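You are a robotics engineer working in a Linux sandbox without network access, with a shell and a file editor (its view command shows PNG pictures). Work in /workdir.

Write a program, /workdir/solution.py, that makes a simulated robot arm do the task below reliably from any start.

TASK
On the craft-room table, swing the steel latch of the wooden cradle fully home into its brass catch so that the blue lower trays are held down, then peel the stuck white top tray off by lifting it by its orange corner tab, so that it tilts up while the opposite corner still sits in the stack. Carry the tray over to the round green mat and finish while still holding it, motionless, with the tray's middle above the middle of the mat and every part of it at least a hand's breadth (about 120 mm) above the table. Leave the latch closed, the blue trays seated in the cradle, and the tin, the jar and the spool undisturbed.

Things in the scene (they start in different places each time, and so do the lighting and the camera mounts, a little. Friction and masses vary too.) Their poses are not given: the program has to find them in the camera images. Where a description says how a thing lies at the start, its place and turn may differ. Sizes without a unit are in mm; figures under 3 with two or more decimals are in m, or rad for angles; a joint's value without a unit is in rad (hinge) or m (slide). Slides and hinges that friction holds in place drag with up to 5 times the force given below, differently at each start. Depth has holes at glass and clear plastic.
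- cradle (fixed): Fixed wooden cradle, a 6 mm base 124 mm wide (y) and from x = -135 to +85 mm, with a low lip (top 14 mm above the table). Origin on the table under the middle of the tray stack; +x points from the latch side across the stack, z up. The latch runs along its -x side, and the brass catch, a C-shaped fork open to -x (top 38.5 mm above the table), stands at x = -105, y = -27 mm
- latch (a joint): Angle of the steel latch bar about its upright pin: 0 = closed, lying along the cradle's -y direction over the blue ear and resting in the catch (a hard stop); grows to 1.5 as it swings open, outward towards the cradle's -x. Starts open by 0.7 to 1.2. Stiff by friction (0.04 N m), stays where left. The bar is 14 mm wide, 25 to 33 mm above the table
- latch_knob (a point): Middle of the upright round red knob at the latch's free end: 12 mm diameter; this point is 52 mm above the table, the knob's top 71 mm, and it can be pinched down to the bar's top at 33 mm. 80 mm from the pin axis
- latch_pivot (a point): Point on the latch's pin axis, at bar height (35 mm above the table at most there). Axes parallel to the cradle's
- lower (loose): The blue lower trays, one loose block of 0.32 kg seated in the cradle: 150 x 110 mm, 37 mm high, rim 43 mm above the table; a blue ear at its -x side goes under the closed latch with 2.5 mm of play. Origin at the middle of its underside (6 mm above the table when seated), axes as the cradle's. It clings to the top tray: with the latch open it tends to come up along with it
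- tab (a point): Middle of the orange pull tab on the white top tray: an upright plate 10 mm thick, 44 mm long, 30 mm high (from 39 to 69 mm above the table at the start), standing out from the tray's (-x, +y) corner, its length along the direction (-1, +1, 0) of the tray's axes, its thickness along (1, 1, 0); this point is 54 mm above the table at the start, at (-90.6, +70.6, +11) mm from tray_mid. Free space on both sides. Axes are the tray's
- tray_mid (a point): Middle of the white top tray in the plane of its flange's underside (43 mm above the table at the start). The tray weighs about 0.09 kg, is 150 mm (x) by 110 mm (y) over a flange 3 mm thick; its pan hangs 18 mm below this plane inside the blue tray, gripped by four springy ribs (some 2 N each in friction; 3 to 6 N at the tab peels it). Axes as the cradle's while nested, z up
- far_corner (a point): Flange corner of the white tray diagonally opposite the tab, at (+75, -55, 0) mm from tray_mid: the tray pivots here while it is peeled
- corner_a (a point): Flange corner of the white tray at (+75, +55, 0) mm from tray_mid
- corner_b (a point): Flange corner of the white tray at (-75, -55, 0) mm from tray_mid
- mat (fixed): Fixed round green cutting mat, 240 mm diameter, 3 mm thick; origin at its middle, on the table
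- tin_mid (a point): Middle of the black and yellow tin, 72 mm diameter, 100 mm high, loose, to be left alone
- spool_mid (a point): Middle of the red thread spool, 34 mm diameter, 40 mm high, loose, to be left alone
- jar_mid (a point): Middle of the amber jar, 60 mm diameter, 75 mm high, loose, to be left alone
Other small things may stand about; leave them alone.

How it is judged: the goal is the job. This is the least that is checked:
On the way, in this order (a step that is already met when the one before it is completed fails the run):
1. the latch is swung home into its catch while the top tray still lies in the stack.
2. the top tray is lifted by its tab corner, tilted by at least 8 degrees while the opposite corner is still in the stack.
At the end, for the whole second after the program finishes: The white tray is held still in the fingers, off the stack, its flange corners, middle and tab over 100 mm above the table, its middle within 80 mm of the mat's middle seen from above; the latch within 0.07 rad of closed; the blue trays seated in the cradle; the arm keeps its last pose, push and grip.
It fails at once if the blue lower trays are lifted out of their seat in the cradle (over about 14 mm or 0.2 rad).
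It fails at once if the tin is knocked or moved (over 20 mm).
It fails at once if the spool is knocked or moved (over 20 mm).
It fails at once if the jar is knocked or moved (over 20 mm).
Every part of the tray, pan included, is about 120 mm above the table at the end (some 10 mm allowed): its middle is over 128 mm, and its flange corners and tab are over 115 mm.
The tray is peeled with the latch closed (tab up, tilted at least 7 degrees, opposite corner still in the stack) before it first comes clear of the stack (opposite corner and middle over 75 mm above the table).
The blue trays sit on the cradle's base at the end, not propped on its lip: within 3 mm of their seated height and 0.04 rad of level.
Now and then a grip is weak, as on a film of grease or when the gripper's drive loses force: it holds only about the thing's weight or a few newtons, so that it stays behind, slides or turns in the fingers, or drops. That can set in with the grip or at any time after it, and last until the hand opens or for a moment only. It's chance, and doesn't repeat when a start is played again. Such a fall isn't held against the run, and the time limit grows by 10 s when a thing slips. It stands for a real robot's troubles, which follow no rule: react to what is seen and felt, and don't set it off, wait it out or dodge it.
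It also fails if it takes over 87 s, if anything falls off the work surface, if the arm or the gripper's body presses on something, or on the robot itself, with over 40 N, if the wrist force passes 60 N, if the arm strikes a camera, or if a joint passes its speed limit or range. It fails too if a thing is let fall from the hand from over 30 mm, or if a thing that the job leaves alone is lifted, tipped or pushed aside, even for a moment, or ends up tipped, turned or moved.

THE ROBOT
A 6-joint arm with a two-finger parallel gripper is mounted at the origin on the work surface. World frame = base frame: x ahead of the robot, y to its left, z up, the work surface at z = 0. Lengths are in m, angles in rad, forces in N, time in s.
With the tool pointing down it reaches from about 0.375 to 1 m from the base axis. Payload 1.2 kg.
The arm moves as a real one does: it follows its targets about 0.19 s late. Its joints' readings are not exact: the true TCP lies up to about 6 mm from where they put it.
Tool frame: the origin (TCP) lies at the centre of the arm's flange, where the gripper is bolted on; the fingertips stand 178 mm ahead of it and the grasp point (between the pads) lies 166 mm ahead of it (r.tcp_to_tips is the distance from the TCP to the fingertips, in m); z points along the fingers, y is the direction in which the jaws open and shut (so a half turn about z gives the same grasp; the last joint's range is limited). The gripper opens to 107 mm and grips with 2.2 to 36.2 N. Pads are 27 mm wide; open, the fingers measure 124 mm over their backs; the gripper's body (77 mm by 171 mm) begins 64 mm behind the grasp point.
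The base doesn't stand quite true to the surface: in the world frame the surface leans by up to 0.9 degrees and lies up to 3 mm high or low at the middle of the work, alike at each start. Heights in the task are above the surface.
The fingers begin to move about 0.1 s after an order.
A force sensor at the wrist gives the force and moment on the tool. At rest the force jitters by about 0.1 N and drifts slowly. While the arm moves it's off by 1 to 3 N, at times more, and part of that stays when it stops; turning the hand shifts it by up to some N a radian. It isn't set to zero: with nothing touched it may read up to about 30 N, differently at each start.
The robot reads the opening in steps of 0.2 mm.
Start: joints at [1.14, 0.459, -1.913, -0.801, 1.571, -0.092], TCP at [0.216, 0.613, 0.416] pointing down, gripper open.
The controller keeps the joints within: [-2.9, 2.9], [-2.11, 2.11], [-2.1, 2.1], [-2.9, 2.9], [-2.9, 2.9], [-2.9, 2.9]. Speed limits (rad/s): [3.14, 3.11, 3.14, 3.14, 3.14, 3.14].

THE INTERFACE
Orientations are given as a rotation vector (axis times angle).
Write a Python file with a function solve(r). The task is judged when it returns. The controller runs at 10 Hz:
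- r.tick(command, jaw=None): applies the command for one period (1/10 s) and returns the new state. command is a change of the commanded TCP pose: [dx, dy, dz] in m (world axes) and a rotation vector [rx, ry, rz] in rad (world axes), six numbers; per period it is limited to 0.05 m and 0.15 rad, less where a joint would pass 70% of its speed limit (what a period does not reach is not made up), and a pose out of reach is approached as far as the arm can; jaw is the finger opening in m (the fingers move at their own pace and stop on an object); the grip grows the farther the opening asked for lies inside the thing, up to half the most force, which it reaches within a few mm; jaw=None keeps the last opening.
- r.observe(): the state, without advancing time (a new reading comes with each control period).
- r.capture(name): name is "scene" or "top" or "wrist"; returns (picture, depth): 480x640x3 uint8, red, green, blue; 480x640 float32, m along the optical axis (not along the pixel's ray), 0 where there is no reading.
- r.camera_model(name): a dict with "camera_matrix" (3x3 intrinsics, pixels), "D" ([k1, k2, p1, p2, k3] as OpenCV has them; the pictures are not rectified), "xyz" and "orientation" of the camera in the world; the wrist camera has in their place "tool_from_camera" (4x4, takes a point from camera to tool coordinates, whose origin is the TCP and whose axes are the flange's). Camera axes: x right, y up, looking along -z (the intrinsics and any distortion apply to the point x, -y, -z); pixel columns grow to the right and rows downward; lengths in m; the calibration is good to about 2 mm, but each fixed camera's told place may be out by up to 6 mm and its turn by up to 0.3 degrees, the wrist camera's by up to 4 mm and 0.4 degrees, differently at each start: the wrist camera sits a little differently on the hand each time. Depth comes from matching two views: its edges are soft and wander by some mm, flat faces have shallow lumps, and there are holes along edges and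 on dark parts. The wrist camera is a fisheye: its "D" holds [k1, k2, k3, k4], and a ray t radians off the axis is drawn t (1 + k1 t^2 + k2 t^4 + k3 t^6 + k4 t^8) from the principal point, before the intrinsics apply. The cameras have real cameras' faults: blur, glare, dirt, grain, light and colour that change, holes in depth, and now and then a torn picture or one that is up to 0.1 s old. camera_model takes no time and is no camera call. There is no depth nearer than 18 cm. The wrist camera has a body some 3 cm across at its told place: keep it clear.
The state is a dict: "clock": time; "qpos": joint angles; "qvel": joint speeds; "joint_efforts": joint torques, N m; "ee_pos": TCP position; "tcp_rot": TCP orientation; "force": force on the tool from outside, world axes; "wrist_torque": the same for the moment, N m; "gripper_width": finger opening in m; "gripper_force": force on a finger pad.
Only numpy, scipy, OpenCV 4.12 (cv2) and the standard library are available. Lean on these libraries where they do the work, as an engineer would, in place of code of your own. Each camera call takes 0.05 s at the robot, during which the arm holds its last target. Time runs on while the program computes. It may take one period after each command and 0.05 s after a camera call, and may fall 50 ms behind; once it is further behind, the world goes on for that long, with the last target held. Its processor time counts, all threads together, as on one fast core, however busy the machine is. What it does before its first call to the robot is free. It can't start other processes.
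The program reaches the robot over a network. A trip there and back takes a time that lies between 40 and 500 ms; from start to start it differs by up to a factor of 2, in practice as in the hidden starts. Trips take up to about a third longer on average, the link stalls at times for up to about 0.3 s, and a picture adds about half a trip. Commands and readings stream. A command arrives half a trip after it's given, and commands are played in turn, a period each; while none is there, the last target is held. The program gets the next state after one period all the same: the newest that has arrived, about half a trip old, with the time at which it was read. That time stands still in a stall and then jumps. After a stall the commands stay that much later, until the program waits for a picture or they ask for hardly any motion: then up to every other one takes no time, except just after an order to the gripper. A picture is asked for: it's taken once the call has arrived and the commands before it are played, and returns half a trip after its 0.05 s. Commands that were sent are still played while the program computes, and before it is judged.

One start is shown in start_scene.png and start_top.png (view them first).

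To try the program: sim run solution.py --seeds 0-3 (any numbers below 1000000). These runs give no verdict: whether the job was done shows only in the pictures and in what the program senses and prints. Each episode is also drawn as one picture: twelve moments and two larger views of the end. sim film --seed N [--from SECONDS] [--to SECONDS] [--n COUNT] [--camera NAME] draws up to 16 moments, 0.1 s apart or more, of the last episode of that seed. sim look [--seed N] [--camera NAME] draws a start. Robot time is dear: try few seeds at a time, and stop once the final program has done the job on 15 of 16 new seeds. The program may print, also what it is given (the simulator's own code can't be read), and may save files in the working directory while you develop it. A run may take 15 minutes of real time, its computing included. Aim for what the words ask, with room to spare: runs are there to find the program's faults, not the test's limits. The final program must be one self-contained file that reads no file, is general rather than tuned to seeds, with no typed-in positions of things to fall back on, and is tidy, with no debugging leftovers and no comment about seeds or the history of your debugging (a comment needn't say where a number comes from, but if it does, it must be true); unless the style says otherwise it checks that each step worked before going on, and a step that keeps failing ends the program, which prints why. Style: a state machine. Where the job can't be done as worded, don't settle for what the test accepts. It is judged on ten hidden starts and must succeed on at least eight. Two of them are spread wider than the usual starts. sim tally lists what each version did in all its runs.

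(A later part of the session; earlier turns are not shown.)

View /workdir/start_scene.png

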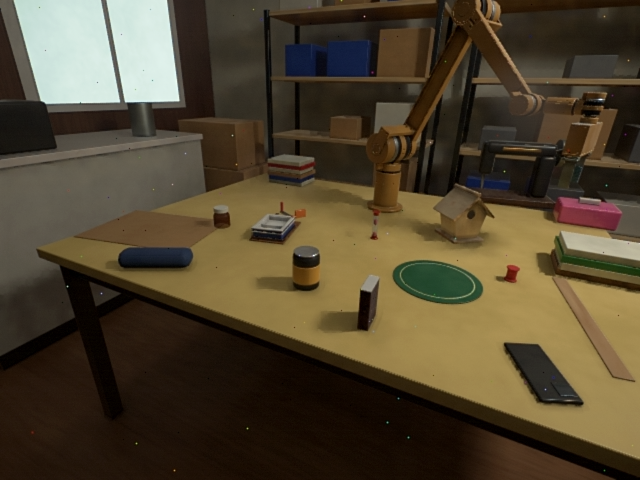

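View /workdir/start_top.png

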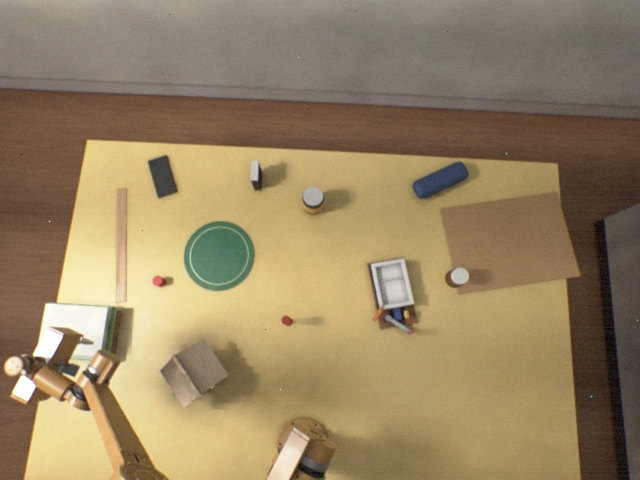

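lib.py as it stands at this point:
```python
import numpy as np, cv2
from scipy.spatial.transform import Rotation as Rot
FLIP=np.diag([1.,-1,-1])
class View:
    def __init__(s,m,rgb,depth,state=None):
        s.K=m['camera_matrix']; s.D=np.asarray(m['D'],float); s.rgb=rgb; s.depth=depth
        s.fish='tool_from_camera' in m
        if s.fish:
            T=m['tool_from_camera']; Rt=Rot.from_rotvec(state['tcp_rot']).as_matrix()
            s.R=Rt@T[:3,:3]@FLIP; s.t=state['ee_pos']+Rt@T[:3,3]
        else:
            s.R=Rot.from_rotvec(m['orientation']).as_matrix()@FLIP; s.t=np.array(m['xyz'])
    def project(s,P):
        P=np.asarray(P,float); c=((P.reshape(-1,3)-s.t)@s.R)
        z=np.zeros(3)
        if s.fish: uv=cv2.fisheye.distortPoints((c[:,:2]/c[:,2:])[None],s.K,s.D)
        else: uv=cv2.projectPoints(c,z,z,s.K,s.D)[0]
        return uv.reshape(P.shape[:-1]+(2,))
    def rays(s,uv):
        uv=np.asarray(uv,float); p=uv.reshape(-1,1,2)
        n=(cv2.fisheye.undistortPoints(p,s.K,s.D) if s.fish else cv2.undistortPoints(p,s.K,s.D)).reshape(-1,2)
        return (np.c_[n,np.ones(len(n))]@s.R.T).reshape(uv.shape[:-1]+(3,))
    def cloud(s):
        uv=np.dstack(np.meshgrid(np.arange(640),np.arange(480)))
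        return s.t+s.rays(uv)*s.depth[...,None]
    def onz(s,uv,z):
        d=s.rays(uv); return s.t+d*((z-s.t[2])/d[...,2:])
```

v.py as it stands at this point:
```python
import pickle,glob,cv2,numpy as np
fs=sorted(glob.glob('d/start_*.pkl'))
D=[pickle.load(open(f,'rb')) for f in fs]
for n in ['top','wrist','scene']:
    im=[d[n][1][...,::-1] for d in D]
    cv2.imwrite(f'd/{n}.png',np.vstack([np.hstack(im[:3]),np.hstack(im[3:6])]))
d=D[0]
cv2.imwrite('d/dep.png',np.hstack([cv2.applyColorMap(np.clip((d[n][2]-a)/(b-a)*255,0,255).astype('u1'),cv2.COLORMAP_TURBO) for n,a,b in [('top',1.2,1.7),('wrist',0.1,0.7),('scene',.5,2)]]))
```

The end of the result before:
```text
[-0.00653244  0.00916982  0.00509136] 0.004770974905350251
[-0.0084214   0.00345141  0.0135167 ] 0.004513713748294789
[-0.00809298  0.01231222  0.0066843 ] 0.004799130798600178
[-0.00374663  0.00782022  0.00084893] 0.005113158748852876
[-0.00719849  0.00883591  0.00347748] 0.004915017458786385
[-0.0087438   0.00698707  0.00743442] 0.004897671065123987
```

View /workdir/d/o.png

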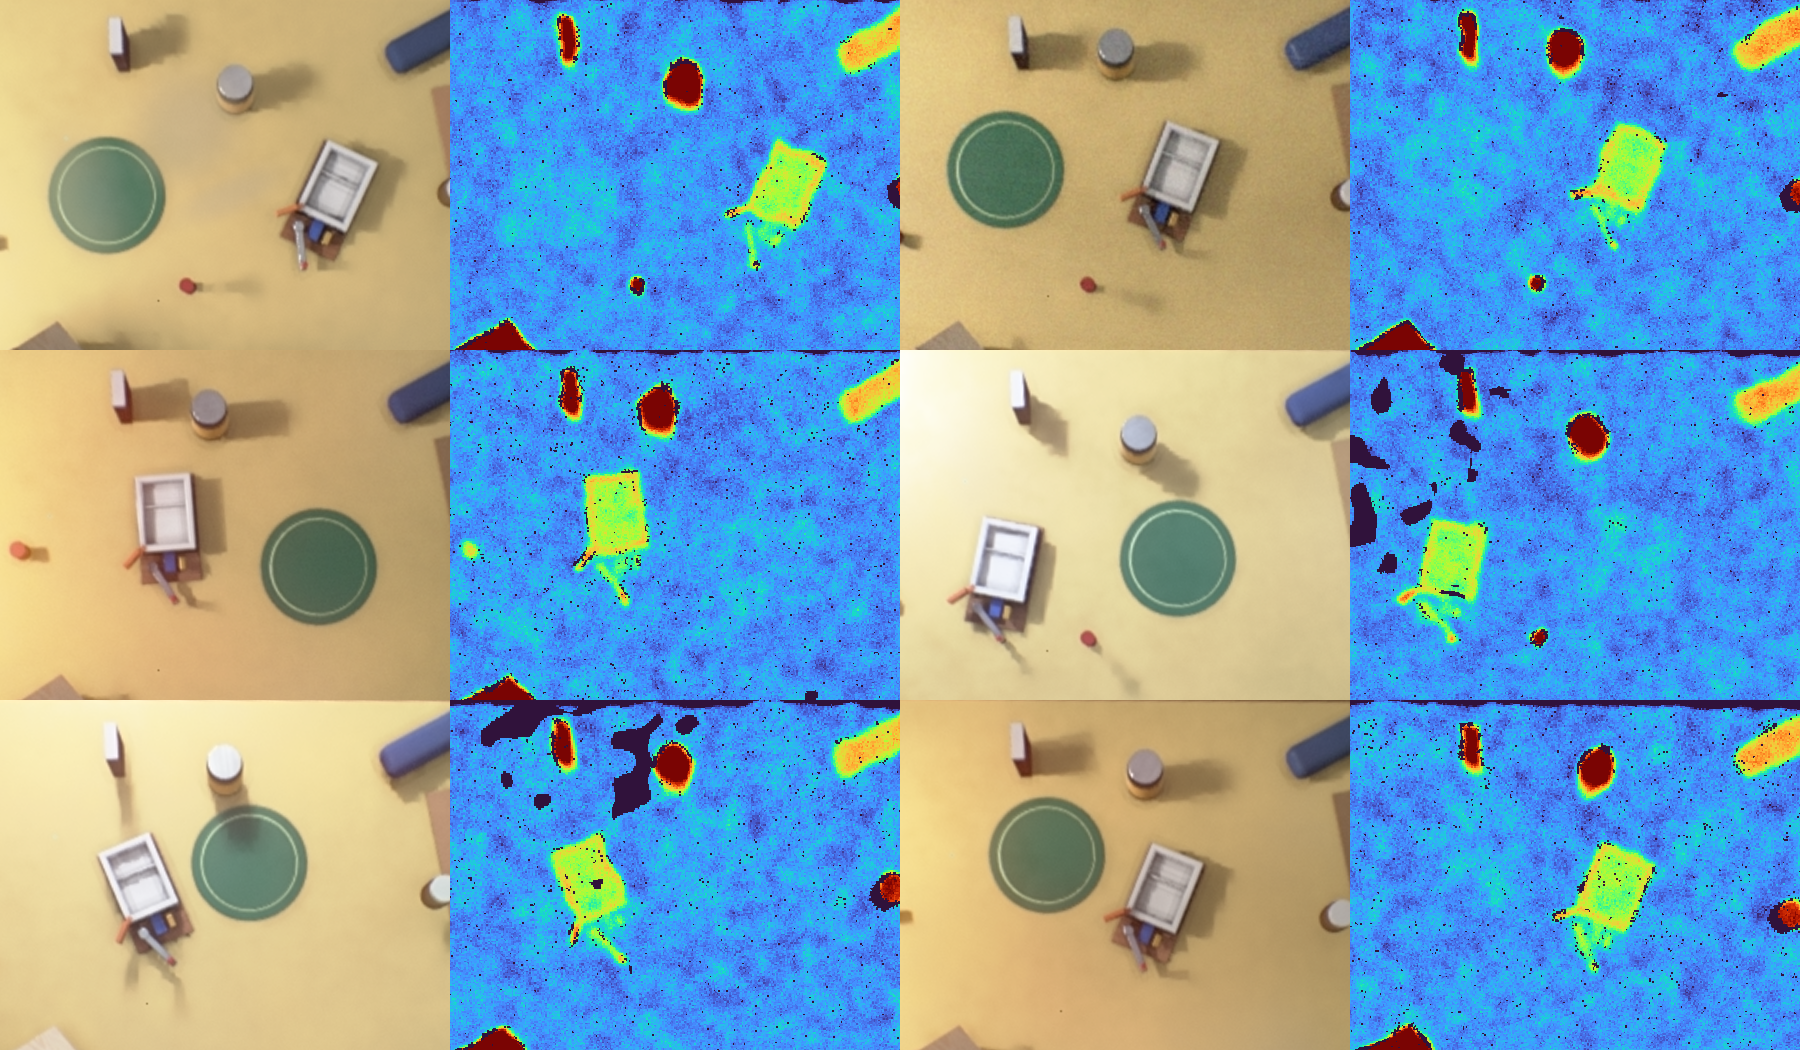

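```bash
cd /workdir; cat > ex1.py <<'E'
import sys; sys.path.insert(0,'/workdir')
import pickle,time
LIB
def rz(a): return Rot.from_euler('z',a).as_matrix()
def down(yaw): return rz(yaw)@FLIP
def coarse(v):
    P=v.cloud(); ok=(v.depth>0)&(abs(P[...,2])<.02)&(P[...,0]>.2)&(abs(P[...,1])<.6)
    p=P[ok]; A=np.c_[p[:,:2],np.ones(len(p))]; c=np.linalg.lstsq(A,p[:,2],rcond=None)[0]
    xs=np.arange(.2,1.0,.004); ys=np.arange(-.6,.6,.004)
    X,Y=np.meshgrid(xs,ys,indexing='ij')
    uv=v.project(np.dstack([X,Y,X*0+.04])).astype('f4')
    H=np.where(v.depth>0,P[...,2]-P[...,0]*c[0]-P[...,1]*c[1]-c[2],0).astype('f4')
    h=np.clip(cv2.remap(cv2.medianBlur(H,3),uv,None,cv2.INTER_NEAREST),0,.08)
    g=np.arange(-35,36)*.004; U,V=np.meshgrid(g,g,indexing='ij'); best=(-1,)
    for a in np.radians(np.arange(-180,180,5)):
        x=U*np.cos(a)+V*np.sin(a); y=-U*np.sin(a)+V*np.cos(a)
        t=.04*((abs(x)<.075)&(abs(y)<.055))+.015*((x<-.075)&(x>-.135)&(abs(y)<.06))+.04*((abs(x+y+.02)<.01)&(abs(y-x-.161)<.031))
        s=cv2.matchTemplate(h,t.astype('f4'),cv2.TM_CCOEFF_NORMED); i=np.unravel_index(s.argmax(),s.shape)
        if s[i]>best[0]: best=(s[i],xs[i[0]+35],ys[i[1]+35],a)
    return best
def solve(r):
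    log=[]; shots=[]
    s=r.observe(); cur=[s['ee_pos'].copy(),Rot.from_rotvec(s['tcp_rot'])]
    def tick(c,j=None):
        s=r.tick(c,j); log.append((cur[0].copy(),cur[1].as_rotvec(),s)); return s
    def move(p,R,v=.25,w=.9,j=None):
        dp=np.array(p)-cur[0]; dr=(Rot.from_matrix(R)*cur[1].inv()).as_rotvec()
        n=int(max(np.linalg.norm(dp)/v,np.linalg.norm(dr)/w)*15)+3
        for k in np.diff((1-np.cos(np.linspace(0,np.pi,n+1)))/2):
            cur[0]=cur[0]+dp*k; cur[1]=Rot.from_rotvec(dr*k)*cur[1]; tick(np.r_[dp*k,dr*k],j)
        for k in range(8): s=tick(np.zeros(6))
        print(s['clock'],np.round(s['ee_pos']-cur[0],4),np.round((Rot.from_rotvec(s['tcp_rot'])*cur[1].inv()).as_rotvec(),4),np.round(s['qpos'],2),np.round(s['force'],1),s['gripper_width'])
    def shot(n='wrist'):
        im=r.capture(n); shots.append((r.camera_model(n),)+tuple(im)+(r.observe(),)); return View(*shots[-1])
    shot()
    b=coarse(shot('top')); print(b); _,x,y,a=b
    C=np.array([x,y,0]); at=lambda *p:C+rz(a)@p
    move(cur[0]+[0.03,0,.05],cur[1].as_matrix())
    move(at(-.06,0,.46),down(a)); shot()
    move(at(-.06,0,.34),down(a)); shot()
    move(at(-.06,0,.34),down(a+np.pi/2)); shot()
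    move(at(-.09,.07,.29),down(a-np.pi/4),j=.034); shot()
    move(at(-.15,0,.29),down(a+np.pi/2-.9),j=.016); shot()
    move(at(-.1,0,.36),Rot.from_rotvec([.3,.3,0]).as_matrix()@down(a),j=0); shot()
    move(at(-.1,0,.36),Rot.from_rotvec([.3,-.3,0]).as_matrix()@down(a),j=.107); shot()
    pickle.dump(dict(log=log,shots=shots,b=b),open('d/ex1_%.3f.pkl'%y,'wb'))
E
python3 - <<'E'
s=open('/workdir/ex1.py').read().replace('LIB',open('/workdir/lib.py').read())
open('/workdir/ex1.py','w').write(s)
E
python3 - <<'E'
import pickle,glob,time
from ex1 import *
for f in sorted(glob.glob('d/start_*.pkl')):
    t=time.time();print(coarse(View(*pickle.load(open(f,'rb'))['top'])),time.time()-t)
E
```

```text
(np.float32(0.9204173), np.float64(0.5800000000000003), np.float64(-0.22399999999999964), np.float64(-0.4363323129985824)) 0.1539318561553955
(np.float32(0.914599), np.float64(0.6280000000000003), np.float64(0.12000000000000066), np.float64(0.08726646259971647)) 0.1342625617980957
(np.float32(0.902338), np.float64(0.5960000000000003), np.float64(0.1760000000000007), np.float64(0.4363323129985824)) 0.13037991523742676
(np.float32(0.8907945), np.float64(0.6160000000000003), np.float64(-0.10799999999999954), np.float64(-0.4363323129985824)) 0.13211417198181152
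(np.float32(0.8779067), np.float64(0.5360000000000003), np.float64(0.24400000000000077), np.float64(-0.17453292519943295)) 0.12889599800109863
(np.float32(0.88561565), np.float64(0.5800000000000003), np.float64(-0.07599999999999951), np.float64(-0.3490658503988659)) 0.13245344161987305
```

```bash
cd /workdir; sim run ex1.py --seeds 2-4; ls d pics
```

```text
seed 2: ran (28.41 s, 0.15 s of it while the program computed)
  peaks (forces smoothed over 0.04 s; joint_speed as a share of its limit): {'wrist_N': 0.47, 'joint_speed': 0.35}
  printed:
    (np.float32(0.8907945), np.float64(0.6160000000000003), np.float64(-0.10799999999999954), np.float64(-0.4363323129985824))
    1.85 [-0.      0.0001 -0.0001] [ 0.0002 -0.0001  0.0001] [ 1.1   0.41 -1.83 -0.66  1.57 -0.13] [ -0.3  -3.5 -13.6] 0.106774
    7.45 [0.0375 0.0356 0.0309] [ 0.0116  0.0368 -0.    ] [-0.18  0.28 -1.93 -0.6   1.58  0.26] [ -0.7  -3.4 -13.1] 0.106774
    9.425 [0.0375 0.0355 0.031 ] [ 0.0116  0.0366 -0.    ] [-0.18  0.46 -2.08 -0.93  1.58  0.26] [ -0.5  -3.5 -13.1] 0.106774
    13.3 [0.0375 0.0356 0.0308] [-0.0368  0.0116  0.0001] [-0.18  0.47 -2.08 -0.97  1.53 -1.31] [ -0.7  -3.6 -13. ] 0.106774
    18.4667 [0.0418 0.0356 0.0318] [0.0353 0.0201 0.    ] [-0.05  0.56 -2.1  -1.07  1.6   1.17] [ -0.7  -3.3 -12.6] 0.034081
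    22.1417 [0.118  0.0368 0.0489] [-0.0429  0.071   0.    ] [-0.11  0.51 -2.1  -0.97  1.52 -0.34] [ -0.5  -3.6 -13.3] 0.015957
    24.7167 [0.1179 0.0368 0.049 ] [0.0137 0.079  0.0209] [-0.15  0.42 -1.79 -0.21  1.81  0.22] [ -0.3  -3.7 -13.1] 0.000394
    26.8917 [0.118  0.0368 0.049 ] [0.0063 0.0781 0.027 ] [-0.16  0.5  -1.98 -1.08  1.91  0.29] [ -0.8  -4.  -13.1] 0.106774
seed 3: ran (27.07 s, 0.09 s of it while the program computed)
  peaks (forces smoothed over 0.04 s; joint_speed as a share of its limit): {'wrist_N': 0.47, 'joint_speed': 0.35}
  printed:
    (np.float32(0.914599), np.float64(0.6280000000000003), np.float64(0.12000000000000066), np.float64(0.08726646259971647))
    1.7417 [-0.      0.0001 -0.    ] [ 0.0003 -0.0001  0.0001] [ 1.1   0.41 -1.83 -0.66  1.57 -0.13] [ 4.3 -0.5  0.2] 0.106774
    6.3417 [0.0071 0.0059 0.0051] [-0.0009  0.006   0.0001] [ 0.1   0.29 -2.01 -0.73  1.57  0.02] [ 4.5 -0.2  0.2] 0.106774
    8.2833 [0.0194 0.0085 0.0089] [-0.0024  0.0136 -0.    ] [ 0.11  0.5  -2.1  -1.02  1.57  0.02] [ 4.4 -0.1  0.1] 0.106774
    12.125 [0.0202 0.0086 0.0089] [-0.0142 -0.0021  0.0001] [ 0.11  0.51 -2.1  -1.04  1.56 -1.55] [ 3.7 -0.  -0.2] 0.106774
    17.2667 [0.0455 0.0155 0.0144] [ 0.0184  0.0187 -0.0001] [ 0.23  0.6  -2.1  -1.12  1.59  0.93] [ 4.  -0.3 -0.2] 0.034081
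    20.9083 [0.1101 0.0341 0.0265] [-0.0464  0.0417  0.0001] [ 0.14  0.57 -2.1  -1.05  1.53 -0.62] [ 4.1 -0.  -0.2] 0.015957
    23.4583 [0.1101 0.0341 0.0264] [-0.0073  0.0585  0.0208] [ 0.11  0.47 -1.83 -0.39  1.89 -0.04] [ 4.9 -0.1  0.1] 0.000394
    25.6 [0.1101 0.0341 0.0266] [-0.0126  0.0591  0.0148] [ 0.12  0.58 -1.98 -1.26  1.83  0.06] [ 4.2 -0.   0.1] 0.106774
seed 4: ran (28.15 s, 0.15 s of it while the program computed)
  peaks (forces smoothed over 0.04 s; joint_speed as a share of its limit): {'wrist_N': 0.47, 'joint_speed': 0.35}
  printed:
    (np.float32(0.88561565), np.float64(0.5800000000000003), np.float64(-0.07599999999999951), np.float64(-0.3490658503988659))
    1.85 [-0.0001  0.0001 -0.0001] [ 0.0002 -0.0001  0.0001] [ 1.1   0.41 -1.83 -0.66  1.57 -0.13] [-10.8  -0.8  -3.3] 0.106774
    7.25 [0.0447 0.0428 0.0378] [0.0098 0.0457 0.    ] [-0.13  0.21 -2.   -0.59  1.57  0.22] [-10.2  -0.6  -3.2] 0.106774
    9.2167 [0.0607 0.0424 0.044 ] [0.0103 0.0562 0.0001] [-0.13  0.41 -2.1  -0.88  1.57  0.22] [-10.4  -0.6  -2.9] 0.106774
    13.0833 [0.0649 0.0423 0.0452] [-0.0576  0.0128 -0.    ] [-0.12  0.42 -2.1  -0.95  1.51 -1.34] [-10.8  -0.5  -3.2] 0.106774
    18.25 [0.0784 0.043  0.049 ] [ 0.0549  0.036  -0.    ] [ 0.    0.52 -2.1  -1.01  1.63  1.14] [-10.4  -0.4  -3.2] 0.034081
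    21.9167 [0.1504 0.048  0.0684] [-0.0573  0.0904  0.0001] [-0.06  0.46 -2.1  -0.9   1.51 -0.38] [-10.8  -0.3  -3. ] 0.015957
    24.4833 [0.1503 0.048  0.0688] [0.0155 0.1016 0.0278] [-0.1   0.39 -1.78 -0.15  1.83  0.17] [-10.8  -0.6  -3.1] 0.000394
    26.65 [0.1505 0.048  0.0685] [0.0061 0.1011 0.0344] [-0.11  0.46 -1.98 -1.03  1.9   0.25] [-10.7  -0.5  -3.4] 0.106774
seed 2 drawn, picture: /workdir/pics/film_9_2.png
seed 3 drawn, picture: /workdir/pics/film_9_3.png
seed 4 drawn, picture: /workdir/pics/film_9_4.png
3 run
d:
dep.png
ex1_-0.076.pkl
ex1_-0.108.pkl
ex1_0.120.pkl
o.png
scene.png
start_25311261.pkl
start_25311284.pkl
start_25311409.pkl
start_25311448.pkl
start_25315480.pkl
start_25315482.pkl
top.png
wrist.png

pics:
film_9_2.png
film_9_3.png
film_9_4.png
```

```bash
cd /workdir; cat > kin.py <<'E'
import pickle,glob
from lib import *
from scipy.optimize import least_squares
L=[l[2] for f in glob.glob('d/ex1_*.pkl') for l in pickle.load(open(f,'rb'))['log']][::3]
Q=np.array([s['qpos'] for s in L]);P=np.array([s['ee_pos'] for s in L]);RR=Rot.from_rotvec([s['tcp_rot'] for s in L])
def fk(x,Q):
    R=Rot.identity(len(Q)); p=np.zeros((len(Q),3))
    for i in range(6):
        w=x[6*i:6*i+3]; w=w/np.linalg.norm(w); c=x[6*i+3:6*i+6]
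        Ri=Rot.from_rotvec(Q[:,i:i+1]*w); p=p+R.apply(c-Ri.apply(c)); R=R*Ri
    return p+R.apply(x[36:39]), R*Rot.from_rotvec(x[39:42])
def res(x):
    p,R=fk(x,Q); return np.r_[(p-P).ravel(),(R*RR.inv()).as_rotvec().ravel()*.3,1e-4*(x-x0)]
best=None
for s5 in (1,-1):
  for w6 in (1,-1):
    x0=np.r_[0,0,1,0,0,0, 0,1,0,0,0,.2, 0,-1,0,0,0,.7, 0,1,0,0,0,1.1, 0,0,s5,0,0,1.2, 0,w6,0,0,0,1.2, 0,.1,1.2,1,0.1,0.]
    o=least_squares(res,x0,max_nfev=60); print(o.cost)
    if best is None or o.cost<best.cost: best=o
np.set_printoptions(precision=4,suppress=True)
x=best.x
for i in range(6): w=x[6*i:6*i+3]; w=w/np.linalg.norm(w);c=x[6*i+3:6*i+6]; print(w,c-w*(w@c))
print(x[36:39],Rot.from_rotvec(x[39:]).as_matrix(), np.abs(best.fun[:-42]).max())
E
python3 kin.py; python3 - <<'E'
import pickle,glob,cv2,numpy as np
rows=[]
for f in sorted(glob.glob('/workdir/d/ex1_*.pkl')):
    s=pickle.load(open(f,'rb'))['shots']; rows.append(np.hstack([s[i][1][...,::-1] for i in (3,4,5)]))
cv2.imwrite('/workdir/d/o.png',np.vstack(rows))
E
```

View /workdir/d/o.png

View /workdir/pics/film_9_2.png

```text
2.1938293351640863e-08
1.6354379557889715e-08
1.285304612110957e-07
1.297393325508455e-07
[0. 0. 1.] [-0. -0.  0.]
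[0. 1. 0.] [-0.     -0.      0.2636]
[-0. -1.  0.] [-0.     0.     0.782]
[ 0.  1. -0.] [0.     0.     1.1611]
[0. 0. 1.] [-0.    0.06 -0.  ]
[-0. -1.  0.] [0.     0.     1.3149]
[0.     0.0198 1.3149] [[ 0. -1. -0.]
 [ 0.  0. -1.]
 [ 1.  0.  0.]] 1.6907024532469843e-08
```

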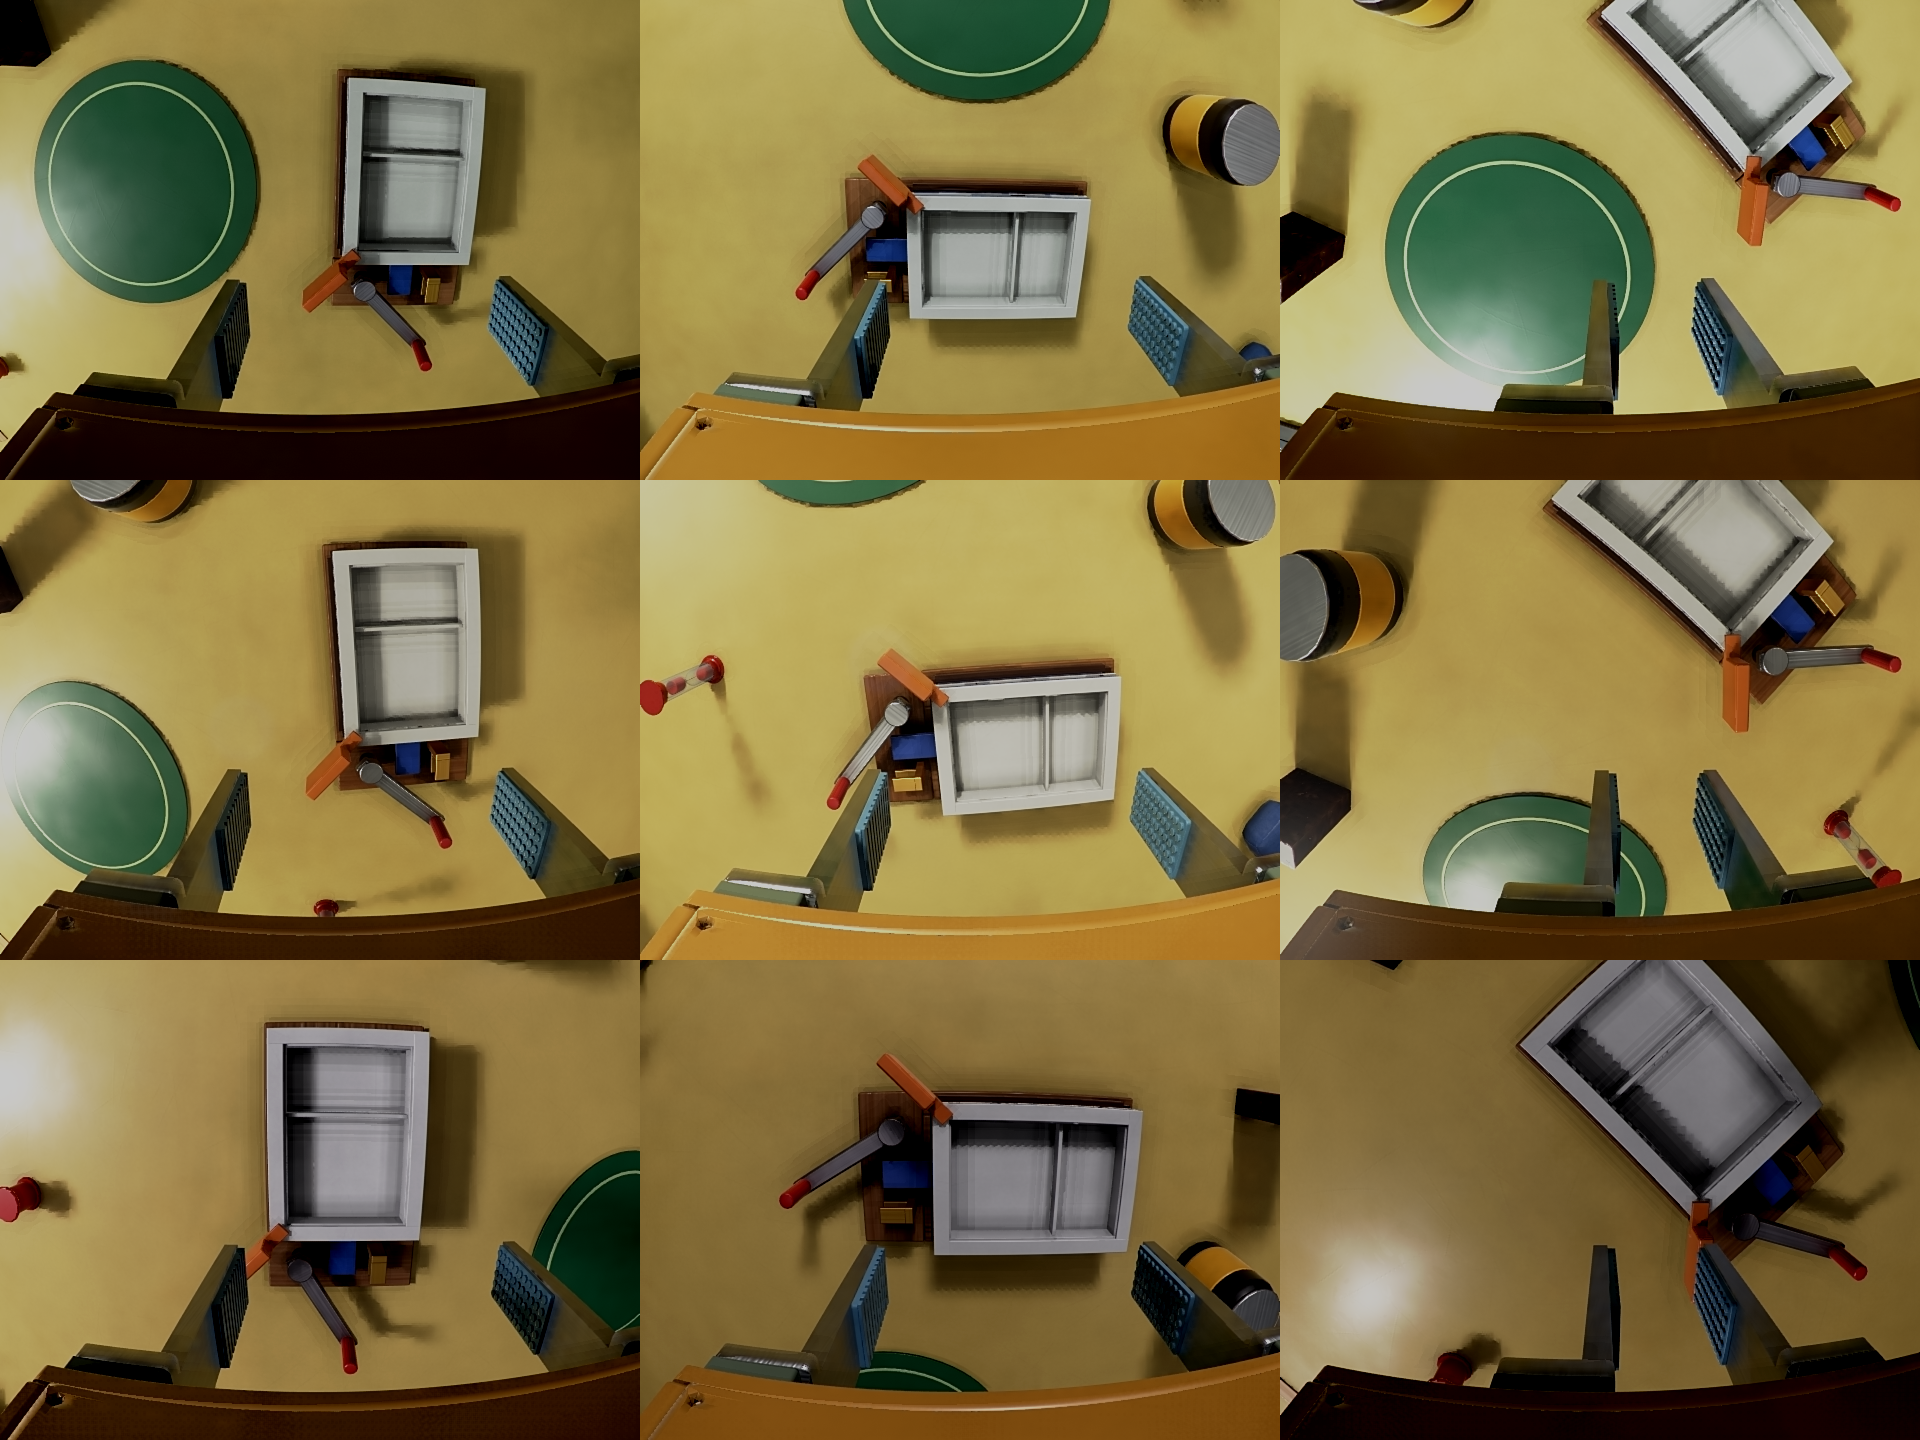

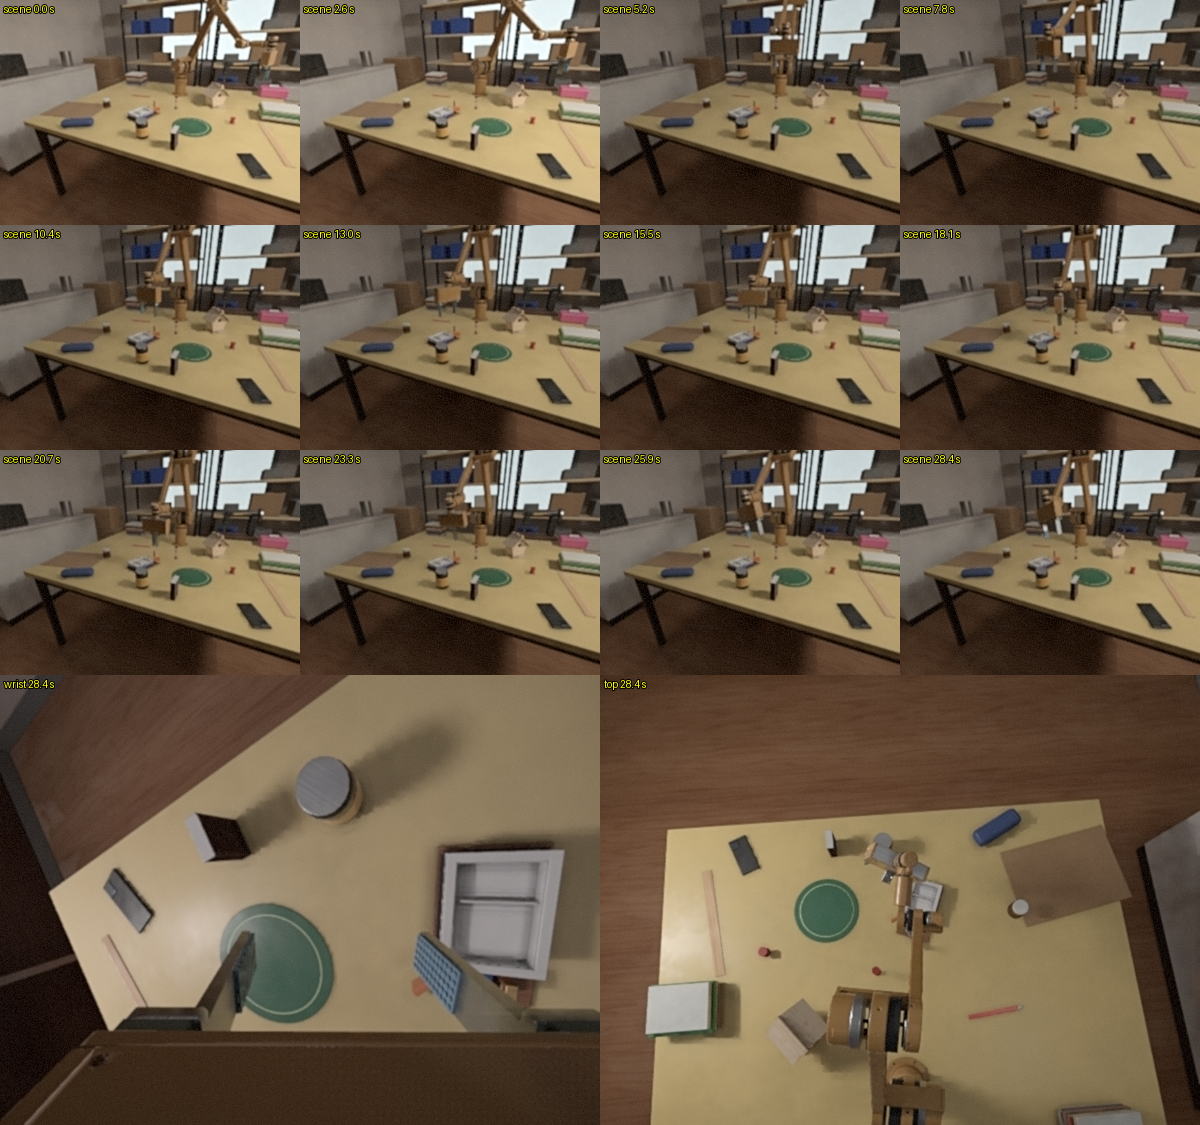

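```bash
cd /workdir; cat > k2.py <<'E'
from lib import *
import pickle,glob
SH,L1,L2,L3,SIDE,FL=.2636,.5184,.3791,.1538,.06,.0402
def ry(a): return Rot.from_euler('y',a).as_matrix()
def rz(a): return Rot.from_euler('z',a).as_matrix()
def down(yaw): return rz(yaw)@FLIP
M0=np.array([[0,-1,0],[0,0,-1],[1,0,0.]])
def fk(q):
    a=np.array([q[1],q[1]-q[2],q[1]-q[2]+q[3]]); L=np.array([L1,L2,L3])
    R=rz(q[0])@ry(a[2])@rz(q[4])@ry(-q[5])@M0
    return rz(q[0])@[L@np.sin(a),SIDE,SH+L@np.cos(a)]+FL*R[:,2],R
def ik(p,R):
    w=p-FL*R[:,2]; r=np.sqrt(w[0]**2+w[1]**2-SIDE**2); q1=np.arctan2(w[1],w[0])-np.arctan2(SIDE,r)
    a,b,c=Rot.from_matrix(rz(-q1)@R@M0.T).as_euler('YZY')
    phi,q5,q6=(a+np.pi)%(2*np.pi),-b,(-c)%(2*np.pi)-np.pi
    x,z=r-L3*np.sin(phi),w[2]-SH-L3*np.cos(phi)
    e=np.arccos((x*x+z*z-L1**2-L2**2)/(2*L1*L2)); q2=np.arctan2(x,z)-np.arctan2(L2*np.sin(e),L1+L2*np.cos(e))
    return np.array([q1,q2,-e,phi-q2-e,q5,q6])
if __name__=='__main__':
    np.set_printoptions(precision=3,suppress=True,linewidth=150)
    s=pickle.load(open(glob.glob('d/ex1*pkl')[0],'rb'))['log'][-1][2]; p,R=fk(s['qpos']); print(p-s['ee_pos'],(Rot.from_matrix(R)*Rot.from_rotvec(s['tcp_rot']).inv()).as_rotvec())
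    print(ik(np.array([.5,0,.3]),down(1.)),fk(ik(np.array([.5,0,.3]),down(1.))))
    for tilt in (0,.35):
      for z in (.04,.12,.2,.3):
        R=ry(-tilt)@down(2.)
        print(tilt,z,*[ik(np.array([r,0,z])-.178*R[:,2],R)[2:4] for r in (.3,.35,.4,.5,.55,.6,.65,.7)])
E
python3 k2.py 2>/dev/null
cat > g.py <<'E'
from k2 import *
from scipy.optimize import least_squares
from scipy.ndimage import map_coordinates,gaussian_filter1d
def outline(hx,hy,z):
    P=[];N=[]
    for s in (1,-1):
        for t in np.linspace(-.85,.85,24): P+= [(t*hx,s*hy,z),(s*hx,t*hy,z)]; N+=[(0,s,0),(s,0,0)]
    return np.array(P),np.array(N,float)
def fit(v,x):
    img=cv2.GaussianBlur(v.rgb.astype('f4'),(0,0),.8).min(2)
    P,N=outline(.075,.055,.003)
    W=lambda x,P:P@Rot.from_rotvec(x[3:]).as_matrix().T+x[:3]
    for rng in (25,12,5,3):
        a=v.project(W(x,P)); n=v.project(W(x,P+.001*N))-a; t=v.project(W(x,P+.001*np.cross(N,[0,0,1])))-a
        t/=np.linalg.norm(t,axis=1)[:,None]; n-=t*(n*t).sum(1)[:,None]; n/=np.linalg.norm(n,axis=1)[:,None]
        s=np.arange(-rng,rng+.1,.25); g=a[:,None]+s[:,None]*n[:,None]
        pr=map_coordinates(img,[g[...,1],g[...,0]],order=1,mode='nearest'); d=-gaussian_filter1d(pr,3,order=1,axis=1)
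        m=a+s[d.argmax(1)][:,None]*n
        o=least_squares(lambda y:np.r_[((v.project(W(y,P))-m)*n).sum(1),(y[3:5]-x0[3:5])*100],x,loss='cauchy',f_scale=max(rng/8,.7)); x=o.x
    return x,np.median(abs(o.fun))
np.set_printoptions(precision=4,suppress=True,linewidth=150)
rows=[]
for f in sorted(glob.glob('d/ex1_*.pkl')):
    D=pickle.load(open(f,'rb')); _,X,Y,a=D['b']; row=[]
    for i in (2,3,4):
        v=View(*D['shots'][i]); x0=np.array([X,Y,.043,0,0,a]); x,e=fit(v,x0); R=Rot.from_rotvec(x[3:]).as_matrix()
        C=(v.cloud()-x[:3])@R; ok=v.depth>0
        fl=ok&(abs(C[...,0])<.072)&(abs(C[...,1])<.052)&((abs(C[...,0])>.067)|(abs(C[...,1])>.047))
        tb=ok&(np.hypot(C[...,0],C[...,1])<.2)&(abs(C[...,2]+.043)<.01)
        pan=ok&(abs(C[...,0])<.05)&(abs(C[...,1])<.03)
        print(x,e,np.median(C[fl][:,2]),np.median(C[tb][:,2]),np.median(C[pan][:,2]))
        if i>2:
          for z in (.003,-.008):
            U,V=np.meshgrid(np.arange(-200,90,.5)/1e3,np.arange(100,-80,-.5)/1e3)
            im=cv2.remap(v.rgb,v.project(np.dstack([U,V,U*0+z])@R.T+x[:3]).astype('f4'),None,cv2.INTER_CUBIC)[...,::-1].copy()
            if z<0:
              for gx in range(-200,90,20): im[::4,(gx+200)*2]=(255,255,0)
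              for gy in range(100,-80,-20): im[(100-gy)*2,::4]=(255,255,0)
            if z<0 or i==4: row.append(im)
    rows.append(np.hstack(row))
cv2.imwrite('d/o.png',np.vstack(rows))
E
python3 g.py
```

View /workdir/d/o.png

```text
[-0.  0.  0.] [ 0.  0. -0.]
[-0.12   0.837 -1.53   2.346 -1.571  2.021] (array([ 0.5, -0. ,  0.3]), array([[ 0.54 ,  0.841,  0.   ],
       [ 0.841, -0.54 , -0.   ],
       [-0.   ,  0.   , -1.   ]]))
0 0.04 [-2.14   1.783] [-2.001  1.893] [-1.856  1.999] [-1.545  2.211] [-1.37   2.323] [-1.176  2.443] [-0.948  2.581] [-0.653  2.756]
0 0.12 [-2.124  1.974] [-1.985  2.064] [-1.842  2.154] [-1.53   2.343] [-1.356  2.445] [-1.16   2.559] [-0.931  2.691] [-0.63   2.864]
0 0.2 [-2.07   2.184] [-1.935  2.253] [-1.794  2.327] [-1.484  2.492] [-1.308  2.586] [-1.109  2.694] [-0.871  2.825] [-0.545  3.005]
0 0.3 [-1.955  2.455] [-1.825  2.503] [-1.688  2.559] [-1.379  2.698] [-1.198  2.786] [-0.989  2.891] [-0.726  3.028] [-0.287  3.266]
0.35 0.04 [-2.365  1.348] [-2.229  1.458] [-2.092  1.561] [-1.806  1.757] [-1.652  1.856] [-1.488  1.959] [-1.308  2.068] [-1.104  2.19 ]
0.35 0.12 [-2.323  1.599] [-2.192  1.677] [-2.058  1.755] [-1.775  1.917] [-1.622  2.004] [-1.457  2.097] [-1.276  2.198] [-1.07   2.314]
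0.35 0.2 [-2.242  1.86 ] [-2.117  1.908] [-1.989  1.963] [-1.711  2.092] [-1.559  2.167] [-1.394  2.25 ] [-1.21   2.345] [-0.997  2.458]
0.35 0.3 [-2.092  2.174] [-1.978  2.195] [-1.857  2.228] [-1.587  2.324] [-1.435  2.387] [-1.266  2.462] [-1.074  2.554] [-0.841  2.669]
[ 0.5799 -0.07    0.0374 -0.0049  0.001  -0.3649] 0.007833414373143261 0.002045963343439236 -0.04372434686585968 -0.01617324893588086
[ 0.5807 -0.0699  0.0377 -0.0101  0.0014 -0.3626] 0.19805934563188 0.0019160159466707063 -0.04401783848301369 -0.016436974383646413
[ 0.5805 -0.0683  0.0377 -0.0677  0.0363 -0.3678] 0.2409939409434947 0.0022783893184001583 -0.038155733856887974 -0.016004654863844975
[ 0.6067 -0.1037  0.0403 -0.0009  0.001  -0.3603] 0.01015140702788053 -5.111404839328188e-05 -0.04622136964630487 -0.01831040249827267
[ 0.6075 -0.1033  0.0399 -0.003   0.0042 -0.3606] 0.019579451934870838 0.0007427879000534018 -0.04532587231834162 -0.017557341500713003
[ 0.611  -0.1044  0.0406 -0.0641  0.0401 -0.3678] 0.2680165929929671 -0.0005923908870329322 -0.039284234689583884 -0.01806304802046369
[0.6213 0.1302 0.0422 0.0013 0.0029 0.0828] 0.027071401956106775 0.0026559754291980444 -0.043355318355604966 -0.01572010798574145
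[0.6222 0.13   0.0421 0.0019 0.0144 0.082 ] 0.03090296309060836 0.0030124664839921646 -0.042927379345225364 -0.015446040885213829
[ 0.6213  0.1302  0.0431 -0.0096  0.0275  0.0787] 0.03524987233040481 0.0019175253155281485 -0.043160600848012994 -0.016486460048315436
```

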